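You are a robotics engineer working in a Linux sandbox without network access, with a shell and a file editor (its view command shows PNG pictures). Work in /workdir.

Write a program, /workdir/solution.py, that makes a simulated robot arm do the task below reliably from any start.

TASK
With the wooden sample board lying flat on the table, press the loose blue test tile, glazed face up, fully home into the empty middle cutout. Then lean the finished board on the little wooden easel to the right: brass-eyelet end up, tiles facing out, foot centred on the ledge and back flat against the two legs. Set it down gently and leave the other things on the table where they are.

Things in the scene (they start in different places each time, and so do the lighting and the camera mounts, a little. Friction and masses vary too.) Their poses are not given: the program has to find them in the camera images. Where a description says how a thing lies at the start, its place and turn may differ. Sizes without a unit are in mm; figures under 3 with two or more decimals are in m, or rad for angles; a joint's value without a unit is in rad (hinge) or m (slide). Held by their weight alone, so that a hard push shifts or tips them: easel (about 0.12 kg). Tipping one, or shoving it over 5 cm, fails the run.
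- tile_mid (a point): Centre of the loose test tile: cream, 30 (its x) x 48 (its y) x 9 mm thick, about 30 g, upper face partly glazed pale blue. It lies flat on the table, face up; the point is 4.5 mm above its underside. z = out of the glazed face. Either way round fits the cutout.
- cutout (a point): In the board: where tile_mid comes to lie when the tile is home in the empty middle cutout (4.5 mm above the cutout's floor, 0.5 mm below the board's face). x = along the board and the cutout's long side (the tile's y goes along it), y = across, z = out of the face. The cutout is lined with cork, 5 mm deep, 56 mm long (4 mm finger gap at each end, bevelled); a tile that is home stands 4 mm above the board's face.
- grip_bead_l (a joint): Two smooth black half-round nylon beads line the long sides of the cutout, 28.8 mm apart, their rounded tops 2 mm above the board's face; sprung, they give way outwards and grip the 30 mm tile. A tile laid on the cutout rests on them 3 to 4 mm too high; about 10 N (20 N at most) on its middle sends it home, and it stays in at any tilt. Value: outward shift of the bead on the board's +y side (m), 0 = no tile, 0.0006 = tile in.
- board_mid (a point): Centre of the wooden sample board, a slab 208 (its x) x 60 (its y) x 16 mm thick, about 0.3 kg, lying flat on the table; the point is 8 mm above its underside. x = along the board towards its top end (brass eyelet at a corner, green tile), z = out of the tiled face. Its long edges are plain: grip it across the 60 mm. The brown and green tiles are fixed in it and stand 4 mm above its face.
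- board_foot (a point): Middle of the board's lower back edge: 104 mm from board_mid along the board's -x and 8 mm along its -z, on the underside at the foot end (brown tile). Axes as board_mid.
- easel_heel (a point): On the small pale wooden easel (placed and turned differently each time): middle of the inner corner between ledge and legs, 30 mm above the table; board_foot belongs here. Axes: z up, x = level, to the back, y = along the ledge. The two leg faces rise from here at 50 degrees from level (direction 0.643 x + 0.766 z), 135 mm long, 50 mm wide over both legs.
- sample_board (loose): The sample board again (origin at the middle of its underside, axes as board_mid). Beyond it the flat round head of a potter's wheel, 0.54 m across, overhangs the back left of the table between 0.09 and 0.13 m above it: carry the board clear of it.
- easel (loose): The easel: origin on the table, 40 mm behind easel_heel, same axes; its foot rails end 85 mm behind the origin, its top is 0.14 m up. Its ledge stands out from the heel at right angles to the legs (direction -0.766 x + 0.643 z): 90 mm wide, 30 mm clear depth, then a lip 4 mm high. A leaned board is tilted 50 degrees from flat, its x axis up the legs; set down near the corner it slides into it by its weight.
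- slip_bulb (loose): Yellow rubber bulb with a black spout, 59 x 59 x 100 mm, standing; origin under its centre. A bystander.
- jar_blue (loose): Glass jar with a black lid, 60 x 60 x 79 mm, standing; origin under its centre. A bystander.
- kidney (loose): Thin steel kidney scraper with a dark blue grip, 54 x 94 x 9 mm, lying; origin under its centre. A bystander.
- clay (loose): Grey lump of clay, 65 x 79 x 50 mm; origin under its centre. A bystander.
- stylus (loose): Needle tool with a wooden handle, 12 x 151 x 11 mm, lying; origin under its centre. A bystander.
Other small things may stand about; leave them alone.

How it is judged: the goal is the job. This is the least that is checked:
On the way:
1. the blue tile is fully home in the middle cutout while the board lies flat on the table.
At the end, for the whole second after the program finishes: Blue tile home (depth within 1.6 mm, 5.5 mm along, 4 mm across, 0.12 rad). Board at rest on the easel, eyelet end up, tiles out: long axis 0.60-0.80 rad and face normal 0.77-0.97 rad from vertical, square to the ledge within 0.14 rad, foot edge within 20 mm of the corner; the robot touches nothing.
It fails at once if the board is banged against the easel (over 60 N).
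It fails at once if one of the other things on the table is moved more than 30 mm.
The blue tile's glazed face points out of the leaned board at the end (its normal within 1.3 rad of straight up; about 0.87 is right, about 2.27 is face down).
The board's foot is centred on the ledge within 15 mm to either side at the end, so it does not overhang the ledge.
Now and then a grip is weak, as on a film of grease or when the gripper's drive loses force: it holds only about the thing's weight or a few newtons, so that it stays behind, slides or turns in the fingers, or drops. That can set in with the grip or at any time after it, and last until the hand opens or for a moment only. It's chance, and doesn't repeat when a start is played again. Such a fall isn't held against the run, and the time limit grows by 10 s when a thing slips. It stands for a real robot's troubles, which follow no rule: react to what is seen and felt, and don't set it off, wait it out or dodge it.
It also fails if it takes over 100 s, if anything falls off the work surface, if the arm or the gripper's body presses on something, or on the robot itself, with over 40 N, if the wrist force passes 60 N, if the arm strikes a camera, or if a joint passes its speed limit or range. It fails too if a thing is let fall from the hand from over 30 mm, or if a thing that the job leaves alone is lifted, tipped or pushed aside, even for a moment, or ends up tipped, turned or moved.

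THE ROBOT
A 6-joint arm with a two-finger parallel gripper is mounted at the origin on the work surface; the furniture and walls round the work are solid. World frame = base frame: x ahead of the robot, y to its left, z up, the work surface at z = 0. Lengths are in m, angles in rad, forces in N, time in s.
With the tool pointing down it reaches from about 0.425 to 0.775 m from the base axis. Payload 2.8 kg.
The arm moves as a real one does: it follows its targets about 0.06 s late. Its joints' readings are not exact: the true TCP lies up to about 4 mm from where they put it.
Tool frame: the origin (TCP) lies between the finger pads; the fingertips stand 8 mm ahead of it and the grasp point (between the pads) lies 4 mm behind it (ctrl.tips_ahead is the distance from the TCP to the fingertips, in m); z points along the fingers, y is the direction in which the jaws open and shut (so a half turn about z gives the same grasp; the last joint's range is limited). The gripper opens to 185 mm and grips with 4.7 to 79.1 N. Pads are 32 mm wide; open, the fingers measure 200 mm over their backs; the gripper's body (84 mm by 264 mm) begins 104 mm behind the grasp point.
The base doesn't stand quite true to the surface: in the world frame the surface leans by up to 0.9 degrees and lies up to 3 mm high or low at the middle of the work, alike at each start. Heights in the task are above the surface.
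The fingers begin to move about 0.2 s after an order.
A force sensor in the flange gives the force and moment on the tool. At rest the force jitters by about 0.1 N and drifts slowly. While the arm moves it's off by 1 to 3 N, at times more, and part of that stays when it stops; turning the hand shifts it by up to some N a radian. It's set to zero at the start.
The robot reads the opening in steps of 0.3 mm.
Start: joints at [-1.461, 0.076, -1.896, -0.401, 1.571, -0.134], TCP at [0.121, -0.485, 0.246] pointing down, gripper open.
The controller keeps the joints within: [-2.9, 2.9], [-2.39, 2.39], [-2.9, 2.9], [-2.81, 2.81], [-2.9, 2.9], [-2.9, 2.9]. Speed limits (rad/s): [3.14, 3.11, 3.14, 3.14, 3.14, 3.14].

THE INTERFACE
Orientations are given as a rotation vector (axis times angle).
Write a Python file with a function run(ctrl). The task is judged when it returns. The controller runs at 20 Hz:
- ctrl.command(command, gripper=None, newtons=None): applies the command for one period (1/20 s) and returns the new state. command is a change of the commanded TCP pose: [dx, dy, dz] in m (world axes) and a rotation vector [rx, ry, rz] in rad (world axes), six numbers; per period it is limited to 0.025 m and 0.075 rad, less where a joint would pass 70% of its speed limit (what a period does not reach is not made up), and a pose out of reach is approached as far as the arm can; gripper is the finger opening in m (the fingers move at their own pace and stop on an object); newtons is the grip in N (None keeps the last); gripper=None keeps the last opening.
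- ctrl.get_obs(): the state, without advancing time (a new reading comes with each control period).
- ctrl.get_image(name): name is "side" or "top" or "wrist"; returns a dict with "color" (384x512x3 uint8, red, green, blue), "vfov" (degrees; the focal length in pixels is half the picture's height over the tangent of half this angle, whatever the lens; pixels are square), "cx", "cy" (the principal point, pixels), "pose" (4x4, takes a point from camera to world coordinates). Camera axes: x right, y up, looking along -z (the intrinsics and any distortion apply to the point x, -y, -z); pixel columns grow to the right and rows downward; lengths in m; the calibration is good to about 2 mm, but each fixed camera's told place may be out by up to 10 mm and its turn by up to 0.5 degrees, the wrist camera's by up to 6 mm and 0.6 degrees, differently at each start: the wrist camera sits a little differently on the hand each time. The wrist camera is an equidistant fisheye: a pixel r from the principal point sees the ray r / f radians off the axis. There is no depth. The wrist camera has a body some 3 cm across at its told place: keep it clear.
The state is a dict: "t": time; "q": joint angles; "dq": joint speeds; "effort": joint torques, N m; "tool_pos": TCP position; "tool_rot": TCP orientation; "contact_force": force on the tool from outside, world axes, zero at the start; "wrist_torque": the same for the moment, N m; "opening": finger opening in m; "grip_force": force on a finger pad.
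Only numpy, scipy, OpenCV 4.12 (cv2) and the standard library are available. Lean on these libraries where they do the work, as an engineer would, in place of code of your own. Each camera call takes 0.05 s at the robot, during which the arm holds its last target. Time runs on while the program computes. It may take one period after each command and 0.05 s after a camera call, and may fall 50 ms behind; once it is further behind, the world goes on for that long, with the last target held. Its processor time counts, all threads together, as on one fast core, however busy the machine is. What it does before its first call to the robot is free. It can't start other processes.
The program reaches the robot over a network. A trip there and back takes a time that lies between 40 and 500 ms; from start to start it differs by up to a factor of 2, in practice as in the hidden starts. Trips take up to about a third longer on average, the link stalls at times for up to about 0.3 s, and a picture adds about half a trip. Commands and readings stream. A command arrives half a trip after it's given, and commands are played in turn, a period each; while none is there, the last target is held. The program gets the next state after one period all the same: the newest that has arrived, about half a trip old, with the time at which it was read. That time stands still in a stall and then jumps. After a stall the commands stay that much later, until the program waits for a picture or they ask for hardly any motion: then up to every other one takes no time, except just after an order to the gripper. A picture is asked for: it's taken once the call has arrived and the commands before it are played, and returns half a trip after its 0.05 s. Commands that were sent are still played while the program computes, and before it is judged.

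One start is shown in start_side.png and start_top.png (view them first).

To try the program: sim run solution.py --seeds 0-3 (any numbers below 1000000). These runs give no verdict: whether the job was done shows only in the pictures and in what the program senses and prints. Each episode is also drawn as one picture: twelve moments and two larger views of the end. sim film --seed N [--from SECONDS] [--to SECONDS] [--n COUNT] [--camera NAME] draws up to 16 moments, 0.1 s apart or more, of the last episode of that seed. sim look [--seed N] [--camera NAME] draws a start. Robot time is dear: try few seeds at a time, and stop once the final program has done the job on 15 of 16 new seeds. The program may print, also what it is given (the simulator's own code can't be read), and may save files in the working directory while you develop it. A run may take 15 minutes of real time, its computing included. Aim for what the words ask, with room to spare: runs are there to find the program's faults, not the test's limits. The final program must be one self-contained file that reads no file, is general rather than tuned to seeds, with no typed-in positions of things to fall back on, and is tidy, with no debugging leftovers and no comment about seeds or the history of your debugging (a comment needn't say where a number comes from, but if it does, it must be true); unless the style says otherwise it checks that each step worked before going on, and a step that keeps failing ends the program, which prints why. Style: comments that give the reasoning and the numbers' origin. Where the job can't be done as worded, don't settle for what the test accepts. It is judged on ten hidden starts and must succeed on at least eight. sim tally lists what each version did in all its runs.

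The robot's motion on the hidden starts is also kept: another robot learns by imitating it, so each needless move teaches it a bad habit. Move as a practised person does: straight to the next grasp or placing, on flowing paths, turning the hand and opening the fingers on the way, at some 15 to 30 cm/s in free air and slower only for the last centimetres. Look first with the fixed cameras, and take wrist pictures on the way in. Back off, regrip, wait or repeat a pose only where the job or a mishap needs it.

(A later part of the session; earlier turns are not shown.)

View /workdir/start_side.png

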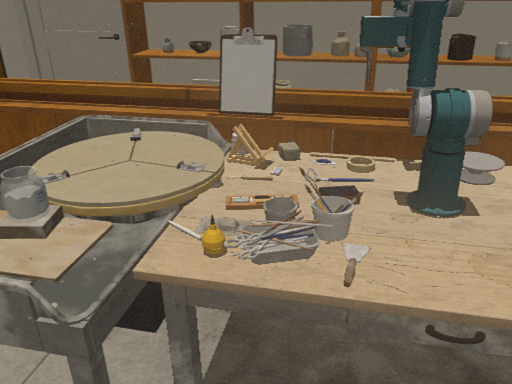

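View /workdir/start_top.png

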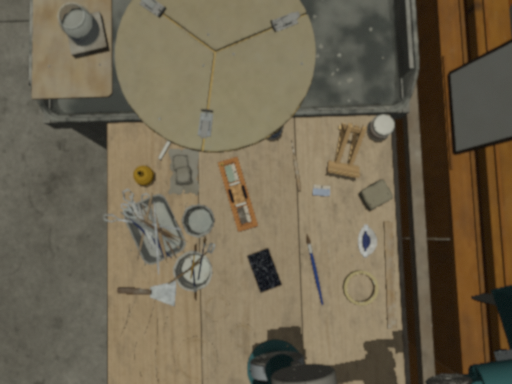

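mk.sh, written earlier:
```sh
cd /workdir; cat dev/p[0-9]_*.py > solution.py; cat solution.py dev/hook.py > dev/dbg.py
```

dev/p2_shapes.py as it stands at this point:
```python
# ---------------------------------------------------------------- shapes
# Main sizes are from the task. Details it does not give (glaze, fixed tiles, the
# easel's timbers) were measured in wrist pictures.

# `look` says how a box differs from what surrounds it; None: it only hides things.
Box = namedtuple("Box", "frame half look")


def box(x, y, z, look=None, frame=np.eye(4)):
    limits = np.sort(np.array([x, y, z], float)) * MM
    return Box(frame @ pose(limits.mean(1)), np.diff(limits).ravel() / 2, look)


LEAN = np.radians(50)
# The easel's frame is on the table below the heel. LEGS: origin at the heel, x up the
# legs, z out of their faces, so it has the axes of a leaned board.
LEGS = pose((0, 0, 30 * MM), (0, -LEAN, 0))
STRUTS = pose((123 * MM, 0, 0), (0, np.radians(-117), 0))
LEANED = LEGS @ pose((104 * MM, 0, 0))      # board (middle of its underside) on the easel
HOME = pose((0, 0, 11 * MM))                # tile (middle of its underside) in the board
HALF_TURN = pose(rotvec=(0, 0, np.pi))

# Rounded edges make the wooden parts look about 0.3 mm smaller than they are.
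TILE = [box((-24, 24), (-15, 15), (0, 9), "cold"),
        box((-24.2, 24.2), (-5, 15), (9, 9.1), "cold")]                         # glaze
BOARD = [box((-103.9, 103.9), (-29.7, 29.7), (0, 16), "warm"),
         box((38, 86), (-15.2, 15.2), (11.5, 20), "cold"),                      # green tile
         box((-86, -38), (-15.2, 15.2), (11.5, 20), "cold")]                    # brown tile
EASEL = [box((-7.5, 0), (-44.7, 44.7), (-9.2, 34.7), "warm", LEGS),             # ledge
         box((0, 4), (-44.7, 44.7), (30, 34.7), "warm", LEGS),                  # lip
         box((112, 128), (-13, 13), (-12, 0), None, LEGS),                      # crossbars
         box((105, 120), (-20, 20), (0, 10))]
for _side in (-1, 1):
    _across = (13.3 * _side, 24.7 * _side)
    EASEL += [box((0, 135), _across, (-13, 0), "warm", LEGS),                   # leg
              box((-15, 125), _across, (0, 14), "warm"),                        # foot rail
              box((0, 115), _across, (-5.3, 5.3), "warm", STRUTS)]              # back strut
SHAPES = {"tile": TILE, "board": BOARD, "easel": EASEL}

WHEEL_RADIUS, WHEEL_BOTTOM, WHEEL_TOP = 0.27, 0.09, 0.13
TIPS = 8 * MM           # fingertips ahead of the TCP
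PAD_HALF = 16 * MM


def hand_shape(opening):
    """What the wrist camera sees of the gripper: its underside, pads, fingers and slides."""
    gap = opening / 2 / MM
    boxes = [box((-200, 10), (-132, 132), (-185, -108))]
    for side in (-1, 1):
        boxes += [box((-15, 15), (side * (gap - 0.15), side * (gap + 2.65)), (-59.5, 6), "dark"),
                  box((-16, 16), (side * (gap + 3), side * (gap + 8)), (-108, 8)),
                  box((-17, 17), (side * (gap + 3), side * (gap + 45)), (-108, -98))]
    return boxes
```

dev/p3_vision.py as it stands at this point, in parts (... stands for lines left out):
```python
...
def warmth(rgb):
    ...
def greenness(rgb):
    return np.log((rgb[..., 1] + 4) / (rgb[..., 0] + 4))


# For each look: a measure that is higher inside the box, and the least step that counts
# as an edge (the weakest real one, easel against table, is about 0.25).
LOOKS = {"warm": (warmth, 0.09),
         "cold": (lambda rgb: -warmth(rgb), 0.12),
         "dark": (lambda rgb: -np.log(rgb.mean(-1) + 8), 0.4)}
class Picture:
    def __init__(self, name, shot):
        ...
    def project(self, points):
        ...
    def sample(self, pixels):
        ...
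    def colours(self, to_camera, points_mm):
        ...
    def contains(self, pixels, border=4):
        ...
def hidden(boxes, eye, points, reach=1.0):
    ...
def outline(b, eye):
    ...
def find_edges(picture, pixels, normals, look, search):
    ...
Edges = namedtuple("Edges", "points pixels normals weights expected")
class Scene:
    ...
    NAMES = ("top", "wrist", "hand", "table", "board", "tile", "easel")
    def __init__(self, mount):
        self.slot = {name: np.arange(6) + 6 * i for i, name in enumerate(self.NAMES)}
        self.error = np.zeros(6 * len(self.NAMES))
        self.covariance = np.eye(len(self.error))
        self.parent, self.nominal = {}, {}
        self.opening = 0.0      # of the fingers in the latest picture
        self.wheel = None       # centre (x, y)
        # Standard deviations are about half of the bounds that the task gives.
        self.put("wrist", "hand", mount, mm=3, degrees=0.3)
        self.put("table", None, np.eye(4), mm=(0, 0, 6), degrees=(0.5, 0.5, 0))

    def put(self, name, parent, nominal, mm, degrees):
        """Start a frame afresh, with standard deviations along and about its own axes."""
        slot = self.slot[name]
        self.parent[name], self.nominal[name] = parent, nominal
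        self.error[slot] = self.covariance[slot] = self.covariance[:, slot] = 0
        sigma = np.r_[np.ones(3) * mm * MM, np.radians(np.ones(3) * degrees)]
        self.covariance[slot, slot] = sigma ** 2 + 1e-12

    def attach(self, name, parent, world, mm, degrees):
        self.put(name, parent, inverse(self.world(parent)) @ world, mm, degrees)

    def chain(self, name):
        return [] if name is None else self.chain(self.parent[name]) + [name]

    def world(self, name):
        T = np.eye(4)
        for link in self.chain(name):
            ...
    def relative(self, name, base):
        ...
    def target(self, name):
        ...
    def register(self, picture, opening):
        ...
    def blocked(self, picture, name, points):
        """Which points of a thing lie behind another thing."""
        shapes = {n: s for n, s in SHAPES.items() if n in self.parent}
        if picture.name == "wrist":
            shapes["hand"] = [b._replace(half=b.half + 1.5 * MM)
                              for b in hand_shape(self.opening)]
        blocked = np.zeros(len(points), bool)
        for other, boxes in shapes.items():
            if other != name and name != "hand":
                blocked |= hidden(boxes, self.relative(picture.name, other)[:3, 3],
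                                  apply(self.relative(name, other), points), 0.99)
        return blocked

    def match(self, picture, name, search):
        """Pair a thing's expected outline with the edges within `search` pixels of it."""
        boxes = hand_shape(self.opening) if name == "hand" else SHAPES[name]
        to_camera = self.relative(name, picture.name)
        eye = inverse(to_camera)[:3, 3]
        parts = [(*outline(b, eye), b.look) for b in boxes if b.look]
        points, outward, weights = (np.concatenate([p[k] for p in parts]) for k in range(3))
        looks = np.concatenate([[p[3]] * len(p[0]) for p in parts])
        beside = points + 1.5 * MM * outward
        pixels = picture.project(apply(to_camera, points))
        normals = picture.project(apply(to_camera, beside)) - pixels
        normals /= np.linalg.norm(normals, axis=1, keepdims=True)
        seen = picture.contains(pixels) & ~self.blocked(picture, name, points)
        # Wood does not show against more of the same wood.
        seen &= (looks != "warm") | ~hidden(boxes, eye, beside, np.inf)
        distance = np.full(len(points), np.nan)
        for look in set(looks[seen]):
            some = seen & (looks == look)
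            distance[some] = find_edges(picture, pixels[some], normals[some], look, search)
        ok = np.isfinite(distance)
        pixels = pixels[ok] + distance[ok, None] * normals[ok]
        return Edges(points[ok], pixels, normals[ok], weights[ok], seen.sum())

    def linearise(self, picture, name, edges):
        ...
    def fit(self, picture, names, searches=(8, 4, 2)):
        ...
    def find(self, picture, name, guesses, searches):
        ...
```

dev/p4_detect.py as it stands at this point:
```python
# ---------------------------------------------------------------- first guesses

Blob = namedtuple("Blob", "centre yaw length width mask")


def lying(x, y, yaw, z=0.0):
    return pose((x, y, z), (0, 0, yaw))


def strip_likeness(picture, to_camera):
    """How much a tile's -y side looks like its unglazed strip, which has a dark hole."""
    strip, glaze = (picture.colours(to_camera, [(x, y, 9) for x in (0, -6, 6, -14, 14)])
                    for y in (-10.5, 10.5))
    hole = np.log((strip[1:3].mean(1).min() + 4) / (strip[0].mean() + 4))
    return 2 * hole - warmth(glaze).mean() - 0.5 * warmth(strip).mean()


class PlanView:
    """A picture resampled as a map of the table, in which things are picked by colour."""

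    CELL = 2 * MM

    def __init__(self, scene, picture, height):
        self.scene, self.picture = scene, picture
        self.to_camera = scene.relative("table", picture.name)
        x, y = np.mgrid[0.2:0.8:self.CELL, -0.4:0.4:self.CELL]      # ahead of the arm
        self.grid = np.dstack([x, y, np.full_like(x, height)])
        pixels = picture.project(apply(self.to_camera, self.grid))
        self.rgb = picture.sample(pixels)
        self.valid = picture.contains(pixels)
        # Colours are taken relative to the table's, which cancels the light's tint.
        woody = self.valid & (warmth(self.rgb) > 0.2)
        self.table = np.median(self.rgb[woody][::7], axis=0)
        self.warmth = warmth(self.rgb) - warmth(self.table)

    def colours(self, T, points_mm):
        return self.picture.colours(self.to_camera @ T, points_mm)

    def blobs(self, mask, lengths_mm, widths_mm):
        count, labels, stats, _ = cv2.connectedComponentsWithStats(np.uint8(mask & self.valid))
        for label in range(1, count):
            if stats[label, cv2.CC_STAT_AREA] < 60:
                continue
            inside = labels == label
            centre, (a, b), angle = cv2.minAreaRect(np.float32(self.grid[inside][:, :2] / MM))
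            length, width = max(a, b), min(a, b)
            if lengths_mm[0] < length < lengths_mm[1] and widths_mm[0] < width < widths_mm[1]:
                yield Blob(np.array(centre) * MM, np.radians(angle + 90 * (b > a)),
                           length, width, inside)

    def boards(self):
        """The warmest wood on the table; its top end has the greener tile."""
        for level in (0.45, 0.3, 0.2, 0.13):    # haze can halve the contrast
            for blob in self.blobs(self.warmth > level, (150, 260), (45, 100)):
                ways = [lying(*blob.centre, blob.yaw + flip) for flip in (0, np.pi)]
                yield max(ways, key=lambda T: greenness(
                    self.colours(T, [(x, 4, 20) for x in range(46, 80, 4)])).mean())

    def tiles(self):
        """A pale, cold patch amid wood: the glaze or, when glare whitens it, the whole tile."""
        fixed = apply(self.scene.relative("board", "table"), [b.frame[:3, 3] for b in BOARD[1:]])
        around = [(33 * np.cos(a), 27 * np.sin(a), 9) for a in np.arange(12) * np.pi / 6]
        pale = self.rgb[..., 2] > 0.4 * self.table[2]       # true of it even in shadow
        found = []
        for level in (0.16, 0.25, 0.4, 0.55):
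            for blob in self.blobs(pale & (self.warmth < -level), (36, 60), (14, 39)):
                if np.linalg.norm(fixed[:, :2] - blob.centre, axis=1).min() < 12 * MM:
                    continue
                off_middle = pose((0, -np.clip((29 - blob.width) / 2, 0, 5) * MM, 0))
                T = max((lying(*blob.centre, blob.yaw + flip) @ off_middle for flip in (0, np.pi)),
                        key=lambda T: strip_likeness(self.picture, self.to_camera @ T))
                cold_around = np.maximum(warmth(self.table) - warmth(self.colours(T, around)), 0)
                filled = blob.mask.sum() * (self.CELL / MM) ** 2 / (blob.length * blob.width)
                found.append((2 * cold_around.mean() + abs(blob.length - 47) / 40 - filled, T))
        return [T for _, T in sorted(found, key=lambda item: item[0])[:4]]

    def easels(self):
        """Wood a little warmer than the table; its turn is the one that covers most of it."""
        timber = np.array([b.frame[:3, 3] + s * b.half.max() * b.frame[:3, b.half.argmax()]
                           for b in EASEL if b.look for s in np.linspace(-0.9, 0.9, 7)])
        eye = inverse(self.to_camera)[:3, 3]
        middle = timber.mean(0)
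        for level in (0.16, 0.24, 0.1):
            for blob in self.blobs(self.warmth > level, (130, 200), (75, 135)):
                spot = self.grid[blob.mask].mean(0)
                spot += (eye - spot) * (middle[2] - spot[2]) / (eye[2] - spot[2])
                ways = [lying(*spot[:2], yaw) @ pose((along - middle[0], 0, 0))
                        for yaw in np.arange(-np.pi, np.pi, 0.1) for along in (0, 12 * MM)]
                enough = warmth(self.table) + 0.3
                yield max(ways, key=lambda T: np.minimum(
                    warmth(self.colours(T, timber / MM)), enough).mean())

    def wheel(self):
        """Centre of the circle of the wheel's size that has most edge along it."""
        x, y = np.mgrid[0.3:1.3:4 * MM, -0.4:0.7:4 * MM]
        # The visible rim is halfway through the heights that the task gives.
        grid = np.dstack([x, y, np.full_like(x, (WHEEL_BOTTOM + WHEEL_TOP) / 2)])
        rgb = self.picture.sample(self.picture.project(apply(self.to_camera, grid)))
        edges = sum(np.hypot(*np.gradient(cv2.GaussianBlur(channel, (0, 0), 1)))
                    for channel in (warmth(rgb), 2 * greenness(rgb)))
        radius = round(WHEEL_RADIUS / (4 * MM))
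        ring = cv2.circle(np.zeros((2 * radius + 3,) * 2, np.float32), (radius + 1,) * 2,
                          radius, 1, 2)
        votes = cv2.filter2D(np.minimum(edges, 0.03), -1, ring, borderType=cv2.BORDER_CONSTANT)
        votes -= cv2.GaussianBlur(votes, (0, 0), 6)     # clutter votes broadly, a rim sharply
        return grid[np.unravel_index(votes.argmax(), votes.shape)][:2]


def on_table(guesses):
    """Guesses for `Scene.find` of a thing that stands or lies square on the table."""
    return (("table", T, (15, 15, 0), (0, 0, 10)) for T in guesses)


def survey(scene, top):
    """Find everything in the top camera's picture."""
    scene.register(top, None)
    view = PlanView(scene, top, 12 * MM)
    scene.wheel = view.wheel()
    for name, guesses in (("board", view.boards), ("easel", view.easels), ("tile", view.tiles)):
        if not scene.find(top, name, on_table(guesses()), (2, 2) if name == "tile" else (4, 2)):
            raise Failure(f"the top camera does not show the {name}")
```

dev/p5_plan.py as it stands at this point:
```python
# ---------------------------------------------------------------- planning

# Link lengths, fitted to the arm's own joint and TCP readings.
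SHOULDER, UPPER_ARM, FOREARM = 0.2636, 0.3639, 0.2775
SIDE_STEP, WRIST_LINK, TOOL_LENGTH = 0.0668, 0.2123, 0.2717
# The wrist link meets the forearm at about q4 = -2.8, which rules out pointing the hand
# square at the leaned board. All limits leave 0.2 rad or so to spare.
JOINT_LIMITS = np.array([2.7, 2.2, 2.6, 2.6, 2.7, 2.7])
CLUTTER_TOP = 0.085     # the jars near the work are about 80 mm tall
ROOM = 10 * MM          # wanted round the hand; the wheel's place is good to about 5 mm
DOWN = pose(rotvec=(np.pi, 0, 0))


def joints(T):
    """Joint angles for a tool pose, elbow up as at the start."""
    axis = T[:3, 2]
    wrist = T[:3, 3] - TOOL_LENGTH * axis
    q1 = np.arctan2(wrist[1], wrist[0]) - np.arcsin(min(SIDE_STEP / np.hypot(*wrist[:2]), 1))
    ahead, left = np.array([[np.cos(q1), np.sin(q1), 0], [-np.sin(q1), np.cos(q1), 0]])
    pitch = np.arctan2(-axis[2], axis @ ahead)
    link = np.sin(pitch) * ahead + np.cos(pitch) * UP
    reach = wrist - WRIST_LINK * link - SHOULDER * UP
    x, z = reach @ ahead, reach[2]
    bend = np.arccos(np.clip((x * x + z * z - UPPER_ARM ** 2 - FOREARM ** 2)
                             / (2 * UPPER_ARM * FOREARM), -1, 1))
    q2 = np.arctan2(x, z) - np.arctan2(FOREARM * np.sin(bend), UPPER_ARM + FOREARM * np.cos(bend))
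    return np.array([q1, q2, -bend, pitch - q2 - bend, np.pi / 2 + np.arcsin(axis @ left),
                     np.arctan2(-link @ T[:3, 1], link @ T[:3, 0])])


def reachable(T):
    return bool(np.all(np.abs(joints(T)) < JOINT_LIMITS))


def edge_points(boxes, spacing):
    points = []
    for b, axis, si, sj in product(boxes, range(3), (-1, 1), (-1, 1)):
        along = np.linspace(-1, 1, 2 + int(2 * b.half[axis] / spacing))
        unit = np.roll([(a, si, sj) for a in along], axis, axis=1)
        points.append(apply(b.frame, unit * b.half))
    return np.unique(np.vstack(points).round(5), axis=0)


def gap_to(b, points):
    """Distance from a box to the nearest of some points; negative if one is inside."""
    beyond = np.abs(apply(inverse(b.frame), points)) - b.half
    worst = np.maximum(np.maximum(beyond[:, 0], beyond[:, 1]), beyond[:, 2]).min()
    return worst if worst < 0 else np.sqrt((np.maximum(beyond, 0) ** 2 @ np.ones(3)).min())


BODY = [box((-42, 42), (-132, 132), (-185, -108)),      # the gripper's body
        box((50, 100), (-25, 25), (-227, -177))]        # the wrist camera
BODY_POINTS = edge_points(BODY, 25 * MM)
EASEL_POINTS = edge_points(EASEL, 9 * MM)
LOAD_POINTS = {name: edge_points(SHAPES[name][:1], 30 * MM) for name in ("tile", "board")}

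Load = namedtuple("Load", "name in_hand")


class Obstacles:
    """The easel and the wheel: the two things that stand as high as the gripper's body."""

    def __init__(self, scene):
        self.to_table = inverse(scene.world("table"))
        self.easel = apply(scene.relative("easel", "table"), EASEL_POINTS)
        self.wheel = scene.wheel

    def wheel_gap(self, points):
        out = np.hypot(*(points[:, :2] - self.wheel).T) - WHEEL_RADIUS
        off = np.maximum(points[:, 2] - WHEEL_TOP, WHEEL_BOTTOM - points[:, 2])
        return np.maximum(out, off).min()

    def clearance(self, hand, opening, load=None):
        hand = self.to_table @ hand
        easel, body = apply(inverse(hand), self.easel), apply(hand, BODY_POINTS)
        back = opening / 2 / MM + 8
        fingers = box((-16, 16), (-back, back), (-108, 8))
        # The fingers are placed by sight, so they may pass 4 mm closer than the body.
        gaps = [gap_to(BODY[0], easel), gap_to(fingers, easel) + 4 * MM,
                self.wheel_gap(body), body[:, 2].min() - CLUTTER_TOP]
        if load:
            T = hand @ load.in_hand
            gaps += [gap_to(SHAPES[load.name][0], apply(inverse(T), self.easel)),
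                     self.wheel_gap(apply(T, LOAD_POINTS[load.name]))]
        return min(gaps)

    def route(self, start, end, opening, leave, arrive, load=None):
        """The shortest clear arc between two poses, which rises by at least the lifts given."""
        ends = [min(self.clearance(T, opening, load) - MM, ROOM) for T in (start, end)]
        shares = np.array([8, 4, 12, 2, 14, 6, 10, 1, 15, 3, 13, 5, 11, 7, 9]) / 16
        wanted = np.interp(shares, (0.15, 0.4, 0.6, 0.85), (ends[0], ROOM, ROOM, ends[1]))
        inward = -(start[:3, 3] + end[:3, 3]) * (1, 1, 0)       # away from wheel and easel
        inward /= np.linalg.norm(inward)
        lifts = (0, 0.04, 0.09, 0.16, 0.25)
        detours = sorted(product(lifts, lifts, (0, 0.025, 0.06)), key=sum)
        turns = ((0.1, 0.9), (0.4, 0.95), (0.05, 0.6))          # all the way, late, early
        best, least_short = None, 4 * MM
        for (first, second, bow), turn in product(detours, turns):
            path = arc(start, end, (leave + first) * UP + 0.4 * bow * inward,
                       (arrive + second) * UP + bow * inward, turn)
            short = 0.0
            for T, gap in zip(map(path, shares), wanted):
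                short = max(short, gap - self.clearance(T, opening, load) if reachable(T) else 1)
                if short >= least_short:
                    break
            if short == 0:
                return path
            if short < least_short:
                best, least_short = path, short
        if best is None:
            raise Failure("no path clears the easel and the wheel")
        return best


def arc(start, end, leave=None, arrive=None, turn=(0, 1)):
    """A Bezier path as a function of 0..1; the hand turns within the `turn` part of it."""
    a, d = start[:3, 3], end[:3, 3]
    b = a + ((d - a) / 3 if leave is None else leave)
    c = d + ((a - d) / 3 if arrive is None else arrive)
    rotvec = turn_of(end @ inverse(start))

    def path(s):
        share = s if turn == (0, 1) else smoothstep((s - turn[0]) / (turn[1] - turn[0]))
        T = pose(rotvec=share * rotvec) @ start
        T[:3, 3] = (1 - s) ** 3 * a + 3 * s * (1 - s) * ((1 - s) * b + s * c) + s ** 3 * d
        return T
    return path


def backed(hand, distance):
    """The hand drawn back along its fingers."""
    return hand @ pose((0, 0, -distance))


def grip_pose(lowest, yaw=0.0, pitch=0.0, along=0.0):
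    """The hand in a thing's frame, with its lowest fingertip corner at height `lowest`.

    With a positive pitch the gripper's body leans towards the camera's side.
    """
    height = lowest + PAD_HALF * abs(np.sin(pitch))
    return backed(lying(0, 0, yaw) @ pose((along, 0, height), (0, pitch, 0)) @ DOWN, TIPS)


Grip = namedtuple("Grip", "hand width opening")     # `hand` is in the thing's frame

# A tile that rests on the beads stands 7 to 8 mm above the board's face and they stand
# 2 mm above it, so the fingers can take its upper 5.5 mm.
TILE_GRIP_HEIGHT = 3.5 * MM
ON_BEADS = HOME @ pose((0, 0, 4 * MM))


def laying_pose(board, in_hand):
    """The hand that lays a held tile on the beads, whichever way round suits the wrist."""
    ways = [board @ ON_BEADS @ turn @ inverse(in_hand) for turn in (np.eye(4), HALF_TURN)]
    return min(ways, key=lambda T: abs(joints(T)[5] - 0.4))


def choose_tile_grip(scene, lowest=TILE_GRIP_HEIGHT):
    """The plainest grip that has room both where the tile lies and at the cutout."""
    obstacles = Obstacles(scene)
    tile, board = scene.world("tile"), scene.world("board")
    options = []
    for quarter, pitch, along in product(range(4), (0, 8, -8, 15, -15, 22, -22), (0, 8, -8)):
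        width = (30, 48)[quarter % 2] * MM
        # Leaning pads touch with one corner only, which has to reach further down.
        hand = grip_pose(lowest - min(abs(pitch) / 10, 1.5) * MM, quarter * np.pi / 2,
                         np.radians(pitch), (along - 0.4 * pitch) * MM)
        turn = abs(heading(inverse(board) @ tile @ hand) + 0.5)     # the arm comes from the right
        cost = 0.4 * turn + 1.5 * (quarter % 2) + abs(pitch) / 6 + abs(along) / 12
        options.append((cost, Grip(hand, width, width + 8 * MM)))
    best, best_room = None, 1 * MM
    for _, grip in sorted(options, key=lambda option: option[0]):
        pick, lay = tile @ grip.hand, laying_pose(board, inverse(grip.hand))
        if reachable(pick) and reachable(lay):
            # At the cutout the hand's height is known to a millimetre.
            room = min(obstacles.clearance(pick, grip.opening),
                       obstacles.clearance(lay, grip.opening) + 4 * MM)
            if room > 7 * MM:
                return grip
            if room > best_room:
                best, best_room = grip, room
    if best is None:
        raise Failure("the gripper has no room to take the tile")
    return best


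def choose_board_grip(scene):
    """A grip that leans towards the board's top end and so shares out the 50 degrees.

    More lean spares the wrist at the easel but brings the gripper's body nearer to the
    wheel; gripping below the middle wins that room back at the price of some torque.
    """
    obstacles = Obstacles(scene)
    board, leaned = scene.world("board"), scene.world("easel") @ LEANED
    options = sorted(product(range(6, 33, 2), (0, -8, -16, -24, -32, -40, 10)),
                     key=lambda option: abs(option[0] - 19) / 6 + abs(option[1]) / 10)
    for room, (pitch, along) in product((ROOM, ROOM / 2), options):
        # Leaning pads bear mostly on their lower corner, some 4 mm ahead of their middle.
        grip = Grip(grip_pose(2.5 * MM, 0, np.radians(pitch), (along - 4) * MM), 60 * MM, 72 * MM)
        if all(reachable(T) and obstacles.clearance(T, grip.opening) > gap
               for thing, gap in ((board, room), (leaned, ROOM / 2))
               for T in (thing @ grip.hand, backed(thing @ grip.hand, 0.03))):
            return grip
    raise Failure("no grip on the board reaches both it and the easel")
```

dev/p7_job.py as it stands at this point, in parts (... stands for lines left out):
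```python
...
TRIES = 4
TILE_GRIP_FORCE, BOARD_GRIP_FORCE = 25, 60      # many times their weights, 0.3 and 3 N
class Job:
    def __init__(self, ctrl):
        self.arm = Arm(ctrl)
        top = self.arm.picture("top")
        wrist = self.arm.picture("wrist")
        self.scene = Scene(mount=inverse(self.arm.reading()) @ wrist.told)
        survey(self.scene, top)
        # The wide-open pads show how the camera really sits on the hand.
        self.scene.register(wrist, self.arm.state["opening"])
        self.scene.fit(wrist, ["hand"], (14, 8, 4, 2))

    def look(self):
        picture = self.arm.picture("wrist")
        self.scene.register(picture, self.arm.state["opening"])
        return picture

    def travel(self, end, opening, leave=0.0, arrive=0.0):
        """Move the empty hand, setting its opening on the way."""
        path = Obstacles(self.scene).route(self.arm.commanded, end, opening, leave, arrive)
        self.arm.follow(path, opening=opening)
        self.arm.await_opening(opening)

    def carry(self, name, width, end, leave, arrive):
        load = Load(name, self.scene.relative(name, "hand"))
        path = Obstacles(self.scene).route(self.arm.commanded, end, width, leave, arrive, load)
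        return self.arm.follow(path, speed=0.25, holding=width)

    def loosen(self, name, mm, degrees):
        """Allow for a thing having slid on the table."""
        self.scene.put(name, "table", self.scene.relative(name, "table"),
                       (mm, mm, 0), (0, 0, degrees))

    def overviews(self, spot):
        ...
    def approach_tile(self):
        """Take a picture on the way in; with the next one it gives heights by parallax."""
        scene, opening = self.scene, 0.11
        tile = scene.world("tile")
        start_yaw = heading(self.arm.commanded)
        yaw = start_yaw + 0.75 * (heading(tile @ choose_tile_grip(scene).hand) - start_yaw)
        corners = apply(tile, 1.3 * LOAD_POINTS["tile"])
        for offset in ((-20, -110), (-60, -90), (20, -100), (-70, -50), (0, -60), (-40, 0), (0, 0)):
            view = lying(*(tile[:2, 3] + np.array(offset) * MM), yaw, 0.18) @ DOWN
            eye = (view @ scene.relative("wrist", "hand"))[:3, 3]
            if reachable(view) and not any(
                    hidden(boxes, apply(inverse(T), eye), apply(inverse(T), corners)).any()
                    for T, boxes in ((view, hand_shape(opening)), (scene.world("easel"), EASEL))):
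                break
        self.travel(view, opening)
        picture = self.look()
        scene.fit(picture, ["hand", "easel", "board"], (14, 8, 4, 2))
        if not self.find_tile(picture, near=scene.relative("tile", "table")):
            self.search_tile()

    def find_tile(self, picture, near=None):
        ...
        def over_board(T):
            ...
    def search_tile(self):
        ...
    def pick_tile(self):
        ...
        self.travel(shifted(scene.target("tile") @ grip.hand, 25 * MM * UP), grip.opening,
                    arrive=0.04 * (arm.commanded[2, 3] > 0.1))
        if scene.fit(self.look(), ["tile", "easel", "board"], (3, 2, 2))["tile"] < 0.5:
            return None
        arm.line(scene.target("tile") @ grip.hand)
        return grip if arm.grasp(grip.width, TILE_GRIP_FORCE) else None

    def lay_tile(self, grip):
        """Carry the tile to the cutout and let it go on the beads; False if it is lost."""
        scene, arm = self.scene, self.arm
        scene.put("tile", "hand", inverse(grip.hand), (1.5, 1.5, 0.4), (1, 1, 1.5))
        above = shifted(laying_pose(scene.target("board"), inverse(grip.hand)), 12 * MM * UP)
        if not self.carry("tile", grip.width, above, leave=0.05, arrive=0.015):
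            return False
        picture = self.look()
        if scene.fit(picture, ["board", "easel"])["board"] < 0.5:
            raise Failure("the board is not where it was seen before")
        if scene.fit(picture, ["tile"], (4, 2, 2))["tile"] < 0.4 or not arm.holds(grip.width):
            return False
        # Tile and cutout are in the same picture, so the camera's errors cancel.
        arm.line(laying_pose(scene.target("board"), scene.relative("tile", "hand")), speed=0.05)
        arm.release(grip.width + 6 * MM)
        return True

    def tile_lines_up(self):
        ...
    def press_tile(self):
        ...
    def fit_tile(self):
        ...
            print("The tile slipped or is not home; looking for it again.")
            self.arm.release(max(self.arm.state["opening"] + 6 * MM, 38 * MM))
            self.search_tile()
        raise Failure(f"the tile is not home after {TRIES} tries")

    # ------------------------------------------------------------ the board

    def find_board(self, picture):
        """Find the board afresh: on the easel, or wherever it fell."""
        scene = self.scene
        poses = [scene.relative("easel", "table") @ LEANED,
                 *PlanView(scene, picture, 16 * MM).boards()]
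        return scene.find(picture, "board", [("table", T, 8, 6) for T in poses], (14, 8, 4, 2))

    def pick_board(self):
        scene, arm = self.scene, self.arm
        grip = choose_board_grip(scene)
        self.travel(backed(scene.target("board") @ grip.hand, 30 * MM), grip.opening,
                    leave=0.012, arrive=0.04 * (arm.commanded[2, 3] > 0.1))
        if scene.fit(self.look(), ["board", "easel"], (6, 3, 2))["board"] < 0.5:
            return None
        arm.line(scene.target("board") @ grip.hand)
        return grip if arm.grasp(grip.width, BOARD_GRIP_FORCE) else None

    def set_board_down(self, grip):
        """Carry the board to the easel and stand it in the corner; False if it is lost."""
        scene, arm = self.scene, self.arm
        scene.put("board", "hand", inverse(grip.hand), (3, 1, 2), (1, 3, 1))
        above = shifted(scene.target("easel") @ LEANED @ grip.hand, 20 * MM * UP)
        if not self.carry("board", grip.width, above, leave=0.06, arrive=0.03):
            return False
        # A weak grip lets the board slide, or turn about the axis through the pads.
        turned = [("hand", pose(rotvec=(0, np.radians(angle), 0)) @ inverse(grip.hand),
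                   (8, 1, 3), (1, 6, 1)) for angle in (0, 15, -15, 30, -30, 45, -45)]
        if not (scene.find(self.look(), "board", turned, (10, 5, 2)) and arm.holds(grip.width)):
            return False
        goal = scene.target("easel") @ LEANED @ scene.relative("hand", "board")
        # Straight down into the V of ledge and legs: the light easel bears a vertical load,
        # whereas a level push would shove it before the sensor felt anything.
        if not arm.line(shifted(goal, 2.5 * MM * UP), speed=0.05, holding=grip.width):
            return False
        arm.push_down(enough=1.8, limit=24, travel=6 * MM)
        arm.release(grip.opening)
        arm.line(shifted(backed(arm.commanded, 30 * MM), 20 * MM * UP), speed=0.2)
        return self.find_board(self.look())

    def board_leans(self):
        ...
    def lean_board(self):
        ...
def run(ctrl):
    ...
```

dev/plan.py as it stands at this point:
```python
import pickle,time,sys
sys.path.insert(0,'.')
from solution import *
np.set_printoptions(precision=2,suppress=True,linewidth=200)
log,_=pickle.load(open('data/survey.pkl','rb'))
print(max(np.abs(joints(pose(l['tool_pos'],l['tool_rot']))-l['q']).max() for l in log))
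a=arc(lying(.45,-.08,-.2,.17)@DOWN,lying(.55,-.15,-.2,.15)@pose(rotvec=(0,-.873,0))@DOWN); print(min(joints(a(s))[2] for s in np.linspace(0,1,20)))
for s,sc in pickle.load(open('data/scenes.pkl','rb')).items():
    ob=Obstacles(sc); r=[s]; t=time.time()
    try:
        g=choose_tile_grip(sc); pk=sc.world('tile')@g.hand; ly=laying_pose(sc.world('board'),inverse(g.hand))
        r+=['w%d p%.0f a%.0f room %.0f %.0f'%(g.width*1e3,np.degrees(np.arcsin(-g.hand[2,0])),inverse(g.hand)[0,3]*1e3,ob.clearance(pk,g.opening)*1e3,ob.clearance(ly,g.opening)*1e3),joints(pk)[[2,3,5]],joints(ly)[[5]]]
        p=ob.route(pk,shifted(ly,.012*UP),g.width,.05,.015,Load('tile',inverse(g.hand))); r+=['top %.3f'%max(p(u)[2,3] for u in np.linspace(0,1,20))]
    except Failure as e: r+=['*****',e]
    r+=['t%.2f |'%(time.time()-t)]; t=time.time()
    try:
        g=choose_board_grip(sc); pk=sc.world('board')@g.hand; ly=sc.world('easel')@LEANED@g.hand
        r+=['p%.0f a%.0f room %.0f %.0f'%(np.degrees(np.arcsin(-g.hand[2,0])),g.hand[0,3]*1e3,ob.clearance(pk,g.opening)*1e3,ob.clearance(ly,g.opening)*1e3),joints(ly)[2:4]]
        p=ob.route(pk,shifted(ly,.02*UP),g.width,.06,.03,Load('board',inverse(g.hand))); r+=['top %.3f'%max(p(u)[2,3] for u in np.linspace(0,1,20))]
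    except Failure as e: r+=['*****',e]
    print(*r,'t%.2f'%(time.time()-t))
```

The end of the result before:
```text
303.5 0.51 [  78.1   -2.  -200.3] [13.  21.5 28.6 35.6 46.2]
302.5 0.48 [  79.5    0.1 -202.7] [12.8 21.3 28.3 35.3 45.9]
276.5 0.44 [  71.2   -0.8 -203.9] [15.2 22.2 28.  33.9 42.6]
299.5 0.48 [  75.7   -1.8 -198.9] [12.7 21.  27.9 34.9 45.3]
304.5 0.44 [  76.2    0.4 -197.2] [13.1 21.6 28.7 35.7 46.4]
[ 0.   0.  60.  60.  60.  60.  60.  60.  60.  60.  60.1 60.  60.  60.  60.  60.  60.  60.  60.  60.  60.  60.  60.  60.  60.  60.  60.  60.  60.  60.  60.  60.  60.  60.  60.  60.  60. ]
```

```bash
cd /workdir; python3 - <<'E'
def sub(f,*pairs):
    s=open(f).read()
    for p in pairs:
        if len(p)==2:
            assert p[0] in s,(f,p[0]); s=s.replace(*p)
        else:
            i=s.index(p[0]); j=s.index(p[1],i) if p[1] else len(s); s=s[:i]+p[2]+s[j:]
    open(f,'w').write(s)
open('dev/ed.py','w').write('''def sub(f,*pairs):
    s=open(f).read()
    for p in pairs:
        if len(p)==2:
            assert p[0] in s,(f,p[0]); s=s.replace(*p)
        else:
            i=s.index(p[0]); j=s.index(p[1],i) if p[1] else len(s); s=s[:i]+p[2]+s[j:]
    open(f,'w').write(s)
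''')
sub('dev/p2_shapes.py',("box((-200, 10), (-132, 132), (-185, -108))","box((-200, 29), (-132, 132), (-185, -130))"),
("WHEEL_RADIUS, WHEEL_BOTTOM, WHEEL_TOP = 0.27, 0.09, 0.13\n","WHEEL_RADIUS, WHEEL_BOTTOM, WHEEL_TOP = 0.27, 0.09, 0.13\nDISC_TOP = 0.113        # in pictures only the wheel's three clamps stand higher than this\n"),
('''         box((-86, -38), (-15.2, 15.2), (11.5, 20), "cold")]                    # brown tile''','''         box((-86, -38), (-15.2, 15.2), (11.5, 20), "cold")]                    # brown tile'''))
sub('dev/p3_vision.py',
('''         "dark": (lambda rgb: -np.log(rgb.mean(-1) + 8), 0.4)}''','''         "dark": (lambda rgb: -np.log(rgb.mean(-1) + 8), 0.4),
         "light": (lambda rgb: np.log(rgb.mean(-1) + 8), 0.4)}'''),
('''        blocked = np.zeros(len(points), bool)
''','''        blocked = np.zeros(len(points), bool)
        if name == "hand":
            return blocked
        eye = self.relative(picture.name, "table")[:3, 3]
        ends = apply(self.relative(name, "table"), points)
        share = (DISC_TOP - eye[2]) / (ends[:, 2] - eye[2])
        crossings = (eye + share[:, None] * (ends - eye))[:, :2]
        blocked |= (share < 1) & (np.linalg.norm(crossings - self.wheel, axis=1) < WHEEL_RADIUS)
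'''),('if other != name and name != "hand":','if other != name:'),
('''        ok = np.isfinite(distance)
''','''        missing = seen & np.isnan(distance)
        if self.parent[name] == "board" and missing.any():      # the tile beside black beads
            distance[missing] = find_edges(picture, pixels[missing], normals[missing], "light",
                                           search)
        ok = np.isfinite(distance)
'''),
("    def find(",None,'''    def find(self, picture, name, guesses, searches, least=0.6, plenty=0.8):
        """Adopt the guess (arguments for `put`) that fits best; False if none fits.

        A fit needs the `least` share of the outline; with `plenty`, no more are tried.
        """
        best, best_support = None, least
        for guess in guesses:
            trial = deepcopy(self)
            trial.put(name, *guess)
            support = trial.fit(picture, [name], searches)[name]
            if support > best_support:
                best, best_support = trial, support
            if support > max(plenty, least):
                break
        if best is not None:
            vars(self).update(vars(best))
        return best is not None


'''))
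sub('dev/p4_detect.py',
('''                yield max(ways, key=lambda T: greenness(
                    self.colours(T, [(x, 4, 20) for x in range(46, 80, 4)])).mean())
''','''                T = max(ways, key=lambda T: greenness(
                    self.colours(T, [(x, 4, 20) for x in range(46, 80, 4)])).mean())
                # If one end is hidden, the other still shows where the board lies.
                unseen = (208 - blob.length) * MM
                for along in (0,) if unseen < 8 * MM else (unseen / 2, -unseen / 2, 0):
                    yield T @ pose((along, 0, 0))
'''))
sub('dev/p5_plan.py',
("2.6, 2.6, 2.7","2.65, 2.6, 2.7"),
('''        off = np.maximum(points[:, 2] - WHEEL_TOP, WHEEL_BOTTOM - points[:, 2])
        return np.maximum(out, off).min()''','''        off = np.maximum(points[:, 2] - self.wheel_top, WHEEL_BOTTOM - points[:, 2])
        return np.maximum(out, off).min()'''),
("self.wheel = scene.wheel","self.wheel, self.wheel_top = scene.wheel, scene.wheel_top"),
("(0, 0.025, 0.06)), key=sum)","(0, 0.025, 0.06, 0.1)), key=sum)"),
("0.4 * bow * inward","0.6 * bow * inward"),
("def choose_tile_grip(","def choose_board","""def choose_grip(choose, scene):
    \"\"\"Keep off the wheel's whole height if that leaves a grip, else off its disc only.\"\"\"
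    try:
        return choose(scene)
    except Failure:
        scene.wheel_top = DISC_TOP
        return choose(scene)


def tile_grip(scene):
    \"\"\"The plainest grip that has room both where the tile lies and at the cutout.\"\"\"
    obstacles = Obstacles(scene)
    tile, board = scene.world("tile"), scene.world("board")
    options = []
    for quarter, pitch, along in product(range(4), (0, 8, -8, 15, -15, 22, -22), (0, 8, -8)):
        width = (30, 48)[quarter % 2] * MM
        # Leaning pads touch with one corner only: that goes lower and nearer the middle.
        hand = grip_pose(TILE_GRIP_HEIGHT - min(abs(pitch) / 10, 1.5) * MM, quarter * np.pi / 2,
                         np.radians(pitch), (along - 0.4 * pitch) * MM)
        turn = abs(heading(inverse(board) @ tile @ hand) + 0.5)     # the arm comes from the right
        cost = 0.4 * turn + 1.5 * (quarter % 2) + abs(pitch) / 6 + abs(along) / 12
        options.append((cost, Grip(hand, width, width + 8 * MM)))
    best, best_room = None, 3 * MM
    for _, grip in sorted(options, key=lambda option: option[0]):
        pick, lay = tile @ grip.hand, laying_pose(board, inverse(grip.hand))
        if reachable(pick) and reachable(lay):
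            # At the cutout the hand's height is known to a millimetre.
            room = min(obstacles.clearance(pick, grip.opening),
                       obstacles.clearance(lay, grip.opening) + 4 * MM)
            if room > 7 * MM:
                return grip
            if room > best_room:
                best, best_room = grip, room
    if best is None:
        raise Failure("the gripper has no room to take the tile")
    return best


"""),("def choose_board_grip(","def board_grip("))
sub('dev/p3_vision.py',("        self.wheel = None       # centre (x, y)\n","        self.wheel = None       # centre (x, y)\n        self.wheel_top = WHEEL_TOP\n"))
sub('dev/p7_job.py',
("25, 60 ","25, 75 "),
("choose_tile_grip(scene).hand","choose_grip(tile_grip, scene).hand"),
("    def loosen(","    # ---","""    def views(self, spot):
        \"\"\"After a mishap: a picture from here and then, if need be, from high above a spot.\"\"\"
        yield self.look()
        for sideways in (0.0, 0.07, -0.07):
            x, y = np.clip(spot[0], 0.44, 0.52), spot[1] + sideways     # within easy reach
            self.travel(lying(x, y, np.arctan2(y, x), 0.19) @ DOWN, 0.11, leave=0.08)
            yield self.look()

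"""),
("        if not self.find_tile(picture, near","    def lay_tile(",'''        # The top camera cannot always tell which half is glazed, so the tile is found anew.
        expected = scene.relative("tile", "table")
        guesses = [T for T in PlanView(scene, picture, 9 * MM).tiles()
                   if np.linalg.norm((T - expected)[:3, 3]) < 0.03]
        if not scene.find(picture, "tile", on_table([*guesses, expected]), (3, 2, 2)):
            self.search_tile()

    def find_tile(self, picture):
        """Find a lost tile, on the board or on the table."""
        scene = self.scene
        to_board = scene.relative("table", "board")

        def over_board(T):
            return all(abs((to_board @ T)[:2, 3]) < BOARD[0].half[:2])

        raised = [shifted(to_board @ T, 16 * MM * UP)
                  for T in PlanView(scene, picture, 25 * MM).tiles() if over_board(T)]
        if scene.parent["tile"] == "board":
            raised.append(scene.relative("tile", "board"))
        guesses = [("board", T, (10, 10, 2), (3, 3, 10)) for T in raised]
        guesses += on_table(T for T in PlanView(scene, picture, 9 * MM).tiles()
                            if not over_board(T))
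        return scene.find(picture, "tile", guesses, (3, 2, 2), least=0.65)

    def search_tile(self):
        if not any(map(self.find_tile, self.views(self.scene.world("tile")[:3, 3]))):
            raise Failure("the tile is not to be seen lying face up")

    def pick_tile(self):
        """Grip the tile; returns the grip, or None if the fingers have nothing firm."""
        scene, arm = self.scene, self.arm
        grip = choose_grip(tile_grip, scene)
        self.approach(shifted(scene.target("tile") @ grip.hand, 25 * MM * UP), grip.opening)
        if scene.fit(self.look(), ["tile", "easel", "board"], (3, 2, 2))["tile"] < 0.5:
            return None
        goal = scene.target("tile") @ grip.hand
        if scene.parent["tile"] == "board":
            # The fingertips have to stay above the beads and the fixed tiles.
            tips = apply(inverse(scene.target("board")) @ goal,
                         [(x, 0, TIPS) for x in (-PAD_HALF, PAD_HALF)])
            goal = shifted(goal, max(20.3 * MM - tips[:, 2].min(), 0) * UP)
        arm.line(goal)
        return grip if arm.grasp(grip.width, TILE_GRIP_FORCE) else None

'''),
("    def carry(","    def carry(",'''    def approach(self, end, opening):
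        """Travel to just above a grip, in an arc that is the higher the further it goes."""
        way = (end - self.arm.commanded)[:3, 3]
        lift = min(0.5 * np.hypot(*way[:2]), 0.04)
        self.travel(end, opening, leave=max(lift + way[2] / 2, 0), arrive=lift)

'''),
("    def find_board(","        arm.line(scene.target(\"board\") @ grip.hand)",'''    def find_board(self, picture):
        """Find the board afresh: on the easel, flat on the table, or however it fell."""
        scene = self.scene
        leaned = scene.relative("easel", "table") @ LEANED
        # Narrow searches come first: a wide one can take one cross edge for another.
        if scene.find(picture, "board", [("table", leaned, 3, 2)], (4, 2, 2), least=0.8):
            return True
        flat = list(PlanView(scene, picture, 16 * MM).boards())[:6]
        return (scene.find(picture, "board", on_table(flat), (6, 3, 2), least=0.85, plenty=0.92)
                or scene.find(picture, "board", [("table", T, 12, 10) for T in (leaned, *flat)],
                              (16, 10, 5, 3, 2), least=0.7, plenty=0.92))

    def search_board(self):
        scene = self.scene
        for picture in self.views(self.arm.commanded[:3, 3]):
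            if self.find_board(picture):
                # The falling board may have shifted the easel.
                scene.find(picture, "easel", on_table([scene.relative("easel", "table")]),
                           (10, 5, 2), least=0.75)
                return
        raise Failure("the board is not to be seen lying face up")

    def pick_board(self):
        """Grip the board; returns the grip, or None if the fingers have nothing firm."""
        scene, arm = self.scene, self.arm
        grip = choose_grip(board_grip, scene)
        self.approach(backed(scene.target("board") @ grip.hand, 27 * MM), grip.opening)
        if scene.fit(self.look(), ["board", "easel"], (4, 2, 2))["board"] < 0.5:
            return None
'''),
("    def set_board_down(","def run(",'''    def find_board_in_hand(self, grip):
        """A weak grip lets the board slide, or turn about the axis through the pads."""
        picture = self.look()
        guesses = [("hand", pose(rotvec=(0, np.radians(angle), 0)) @ inverse(grip.hand)
                    @ pose((slide * MM, 0, 0)), (8, 1, 3), (1, 6, 1))
                   for slide in (0, -15) for angle in (0, 8, -8, 18, -18, 30, -30, 45, -45)]
        return (self.scene.find(picture, "board", guesses[:1], (4, 2, 2), least=0.83)
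                or self.scene.find(picture, "board", guesses, (10, 5, 2, 2), plenty=0.93))

    def set_board_down(self, grip):
        """Carry the board to the easel and stand it in the corner; False if it is lost."""
        scene, arm = self.scene, self.arm
        taken_from = scene.target("board")
        scene.put("board", "hand", inverse(grip.hand), (3, 1, 2), (1, 3, 1))
        # High enough that a board which has turned in the fingers still clears the easel.
        above = shifted(scene.target("easel") @ LEANED @ grip.hand, 45 * MM * UP)
        if not self.carry("board", grip.width, above, leave=0.06, arrive=0.0):
            return False
        if not (self.find_board_in_hand(grip) and arm.holds(grip.width)):
            return False
        goal = scene.target("easel") @ LEANED @ scene.relative("hand", "board")
        if reachable(goal) and Obstacles(scene).clearance(goal, grip.opening) > 0:
            # Straight down into the V of ledge and legs: the light easel bears a vertical
            # load, whereas a level push would shove it before the sensor felt anything.
            path = arc(arm.commanded, shifted(goal, 1.5 * MM * UP), arrive=20 * MM * UP,
                       turn=(0, 0.6))
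            held = arm.follow(path, speed=0.08, holding=grip.width)
        else:
            print("The board has turned too far in the fingers; putting it back to regrip.")
            goal = shifted(taken_from @ scene.relative("hand", "board"), 4 * MM * UP)
            held = self.carry("board", grip.width, goal, leave=0.0, arrive=0.08)
        if not held:
            return False
        # Contact is certain once most of the board's 3 N is carried.
        arm.push_down(enough=1.8, limit=36, travel=7 * MM)
        arm.release(grip.opening)
        arm.line(shifted(backed(arm.commanded, 25 * MM), 20 * MM * UP), speed=0.2)
        return self.find_board(self.look())

    def board_leans(self):
        """Whether the board stands in the easel's corner, well within the task's tolerances."""
        off = inverse(LEANED) @ self.scene.relative("board", "easel")
        foot = apply(off, (-104 * MM, 0, 0)) + (104 * MM, 0, 0)
        return np.abs(foot).max() < 9 * MM and np.abs(turn_of(off)).max() < 0.07

    def lean_board(self):
        scene = self.scene
        seated = scene.relative("tile", "board")
        scene.put("tile", "board", HOME @ lying(seated[0, 3], 0, heading(seated)), 1, 1)
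        # Pressing may have slid the board a little.
        scene.put("board", "table", scene.relative("board", "table"), (2, 2, 0), (0, 0, 1))
        for _ in range(TRIES):
            grip = self.pick_board()
            if not (grip and self.set_board_down(grip)):
                print("The board slipped; looking for it again.")
                self.arm.release(72 * MM)
                self.search_board()
            if self.board_leans():
                break
        else:
            raise Failure(f"the board is not leaning properly after {TRIES} tries")
        if scene.fit(self.picture, ["tile"], (3, 2))["tile"] < 0.4:
            raise Failure("the tile is no longer seen in the leaned board")


'''),
('''        picture = self.arm.picture("wrist")
        self.scene.register(picture, self.arm.state["opening"])
        return picture
''','''        self.picture = self.arm.picture("wrist")
        self.scene.register(self.picture, self.arm.state["opening"])
        return self.picture
'''),('        wrist = self.arm.picture("wrist")','        wrist = self.picture = self.arm.picture("wrist")'))
sub('dev/p3_vision.py',("    def attach(","    def chain(",""))
sub('dev/plan.py',("choose_tile_grip(sc)","choose_grip(tile_grip,sc)"),("choose_board_grip(sc)","choose_grip(board_grip,sc)"),(".02*UP),g.width,.06,.03",".045*UP),g.width,.06,0"),("print(*r,","print(*r,'LOW'*(sc.wheel_top<.12),"))
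E
sh dev/mk.sh; python3 dev/det.py > data/det.txt; grep -c show data/det.txt; python3 dev/plan.py > data/plan.txt; grep -E '\*\*\*|top 0.2|t0\.[1-9]|LOW' data/plan.txt; for s in 19 21 32 42; do sim run dev/dbg.py --seeds $s; done
```

```text
0
21 w48 p8 a12 room -3 8 [-1.55 -0.83  1.36] [1.7] top 0.047 t0.04 | p12 a-2 room 7 7 [-2.39 -2.45] top 0.157 LOW t0.01
39 w48 p-8 a-12 room -6 -1 [-1.96 -1.01 -2.15] [1.74] ***** no path clears the easel and the wheel t0.20 | p18 a-2 room 18 7 [-2.11 -1.93] top 0.161 LOW t0.01
87 w48 p-0 a-0 room 11 5 [-1.97 -1.14 -1.55] [1.62] top 0.152 t0.10 | p18 a-2 room 20 7 [-2.25 -2.06] top 0.159  t0.01
seed 19: ran (28.27 s, 0.19 s of it while the program computed)
  peaks (forces smoothed over 0.04 s; joint_speed as a share of its limit): {'wrist_N': 24.98, 'joint_speed': 0.51}
  printed:
      0.8 /workdir/data/run_1799218767659755.pkl
      4.1   find tile True {'tile': 0.99} [529.5 -96.2  -0.    0.   -0.  166.5]
      7.2 pick_tile (0.048, array([ 0.4,  0. , -0.4, -0.1,  0.1,  0. ])) lag 8 tilez -3.7 cam [ 2.9  2.6  0.3 -6.7 -4.   6.8]
     10.3   release dFz 1.1
     10.3 lay True tile in hand [ 7.1  0.4 11.6] dFz 1.0
     15.9   push True 3.8s sank 5.6 dFz 22.5
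     15.9 press True tile [ 0.2 -0.4 13.9] yaw -0.002 tips [ 2.4  0.2 20.7]
     19.9 pick_board [  13.2   -0.    11.3 -178.7   -0.    21.9]
     22.4   find board True {'board': 0.94} [ 13.8  -0.1  12.3 178.1   0.1 -23.3]
     25.0   push True 1.4s sank 2.9 dFz 4.1
     25.6   release dFz 10.0
     26.8   find board True {'board': 0.95} [ 523.4 -170.6  110.3   -6.9  -49.6  -14.5]
     26.8 leans True [ 0.4 -0.5  0.5  0.2  0.   0.3]
    Done: the tile is home and the board leans on the easel.
seed 19 drawn, picture: /workdir/pics/film_9_19.png
1 run
seed 21: ran (29.52 s, 0.21 s of it while the program computed)
  peaks (forces smoothed over 0.04 s; joint_speed as a share of its limit): {'wrist_N': 24.5, 'joint_speed': 0.5}
  printed:
      0.8 /workdir/data/run_1799218797689176.pkl
      4.3   fit {'hand': 0.99, 'easel': 0.93, 'board': 0.0}
      4.3   find tile True {'tile': 0.93} [ 653.2 -133.2   -0.    -0.     0.   173. ]
      6.1   fit {'tile': 0.99, 'easel': 0.85, 'board': 0.0}
      7.5 pick_tile (0.048, array([ 0.4,  0.3, -0.1, -0.1,  0.1,  0. ])) lag 8 tilez -4.1 cam [ 1.4 -1.  -2.  -2.1  5.5  0.5]
     11.0   release dFz 0.9
     11.0 lay True tile in hand [-8.6  0.  11.6] dFz 0.2
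     17.1   push True 4.2s sank 6.3 dFz 22.3
     17.1 press True tile [-0.1 -0.4 13.9] yaw 0.001 tips [ 2.1 -0.1 21. ]
     21.2 pick_board [   5.4   -0.    13.2 -178.7   -0.    21.9]
     23.6   find board True {'board': 0.93} [  6.2  -0.   14.6 178.3   0.1 -23.3]
     26.2   push True 1.4s sank 2.7 dFz 3.9
     26.9   release dFz 9.2
     28.1   find board True {'board': 0.95} [ 553.7 -200.6  109.8  -10.9  -49.8  -21.5]
     28.1 leans True [ 0.4 -0.5 -0.2 -0.5 -0.6  0.4]
    Done: the tile is home and the board leans on the easel.
seed 21 drawn, picture: /workdir/pics/film_10_21.png
1 run
seed 32: ran (28.18 s, 0.19 s of it while the program computed)
  peaks (forces smoothed over 0.04 s; joint_speed as a share of its limit): {'wrist_N': 26.2, 'joint_speed': 0.5}
  printed:
      0.7 /workdir/data/run_1799218828650740.pkl
      3.5   fit {'hand': 1.0, 'easel': 0.94, 'board': 0.0}
      3.5   find tile True {'tile': 0.78} [ 531.6 -221.1   -0.     0.     0.   152.4]
      5.2   fit {'tile': 0.81, 'easel': 0.97, 'board': 0.0}
      6.6 pick_tile (0.048, array([-0.2, -0.1, -0.4, -0. ,  0.1, -0. ])) lag 8 tilez -5.0 cam [ 0.3  0.7 -2.7 -1.4 -6.6  7.2]
     10.4   release dFz 1.0
     10.4 lay True tile in hand [-0.6  0.  11.4] dFz 1.4
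     15.8   push True 3.8s sank 5.8 dFz 22.9
     15.8 press True tile [ 1.6 -0.8 14. ] yaw 0.001 tips [ 3.  -0.3 20.9]
     19.8 pick_board [   6.1   -0.    13.8 -177.8   -0.    28.2]
     22.1   find board True {'board': 0.95} [  5.3  -0.   18.5 176.9   0.3 -30.9]
     25.0   push True 1.8s sank 3.6 dFz 3.8
     25.6   release dFz 7.9
     26.8   find board True {'board': 0.95} [ 575.7 -156.8  109.1   -6.5  -50.   -12.9]
     26.8 leans True [-0.4 -0.9 -0.5 -0.5 -0.3  0.1]
    Done: the tile is home and the board leans on the easel.
seed 32 drawn, picture: /workdir/pics/film_11_32.png
1 run
seed 42: ran (28.21 s, 0.23 s of it while the program computed)
  peaks (forces smoothed over 0.04 s; joint_speed as a share of its limit): {'wrist_N': 25.04, 'joint_speed': 0.5}
  printed:
      0.7 /workdir/data/run_1799218865673745.pkl
      3.8   find tile True {'tile': 0.85} [ 524.4 -193.6   -0.     0.     0.  -114.4]
      7.0 pick_tile (0.03, array([ 0.4,  0. , -0.4,  0. ,  0.2, -0. ])) lag 8 tilez -4.0 cam [ 3.3  1.3 -0.3 -3.3  0.5 -3.4]
     11.4   release dFz 0.7
     11.4 lay True tile in hand [-0.5  0.  11.5] dFz 1.0
     16.9   push True 3.9s sank 6.7 dFz 22.8
     16.9 press True tile [ 0.7  0.3 13.9] yaw 0.003 tips [ 2.2 -0.7 20.2]
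     18.7   fit {'board': 0.6, 'easel': 0.87}
     20.2 pick_board [   6.9   -0.    14.4 -176.7   -0.    34.3]
     22.5   find board True {'board': 0.93} [  7.1  -0.1  14.8 176.5   0.1 -35.4]
     25.0   push True 1.2s sank 2.2 dFz 3.9
     25.6   release dFz 9.1
     26.8   find board True {'board': 0.95} [519.4 -77.4 110.   -5.2 -49.9 -10.6]
     26.8 leans True [ 0.4 -0.6  0.  -0.1 -0.1  0.3]
    Done: the tile is home and the board leans on the easel.
seed 42 drawn, picture: /workdir/pics/film_12_42.png
1 run
```

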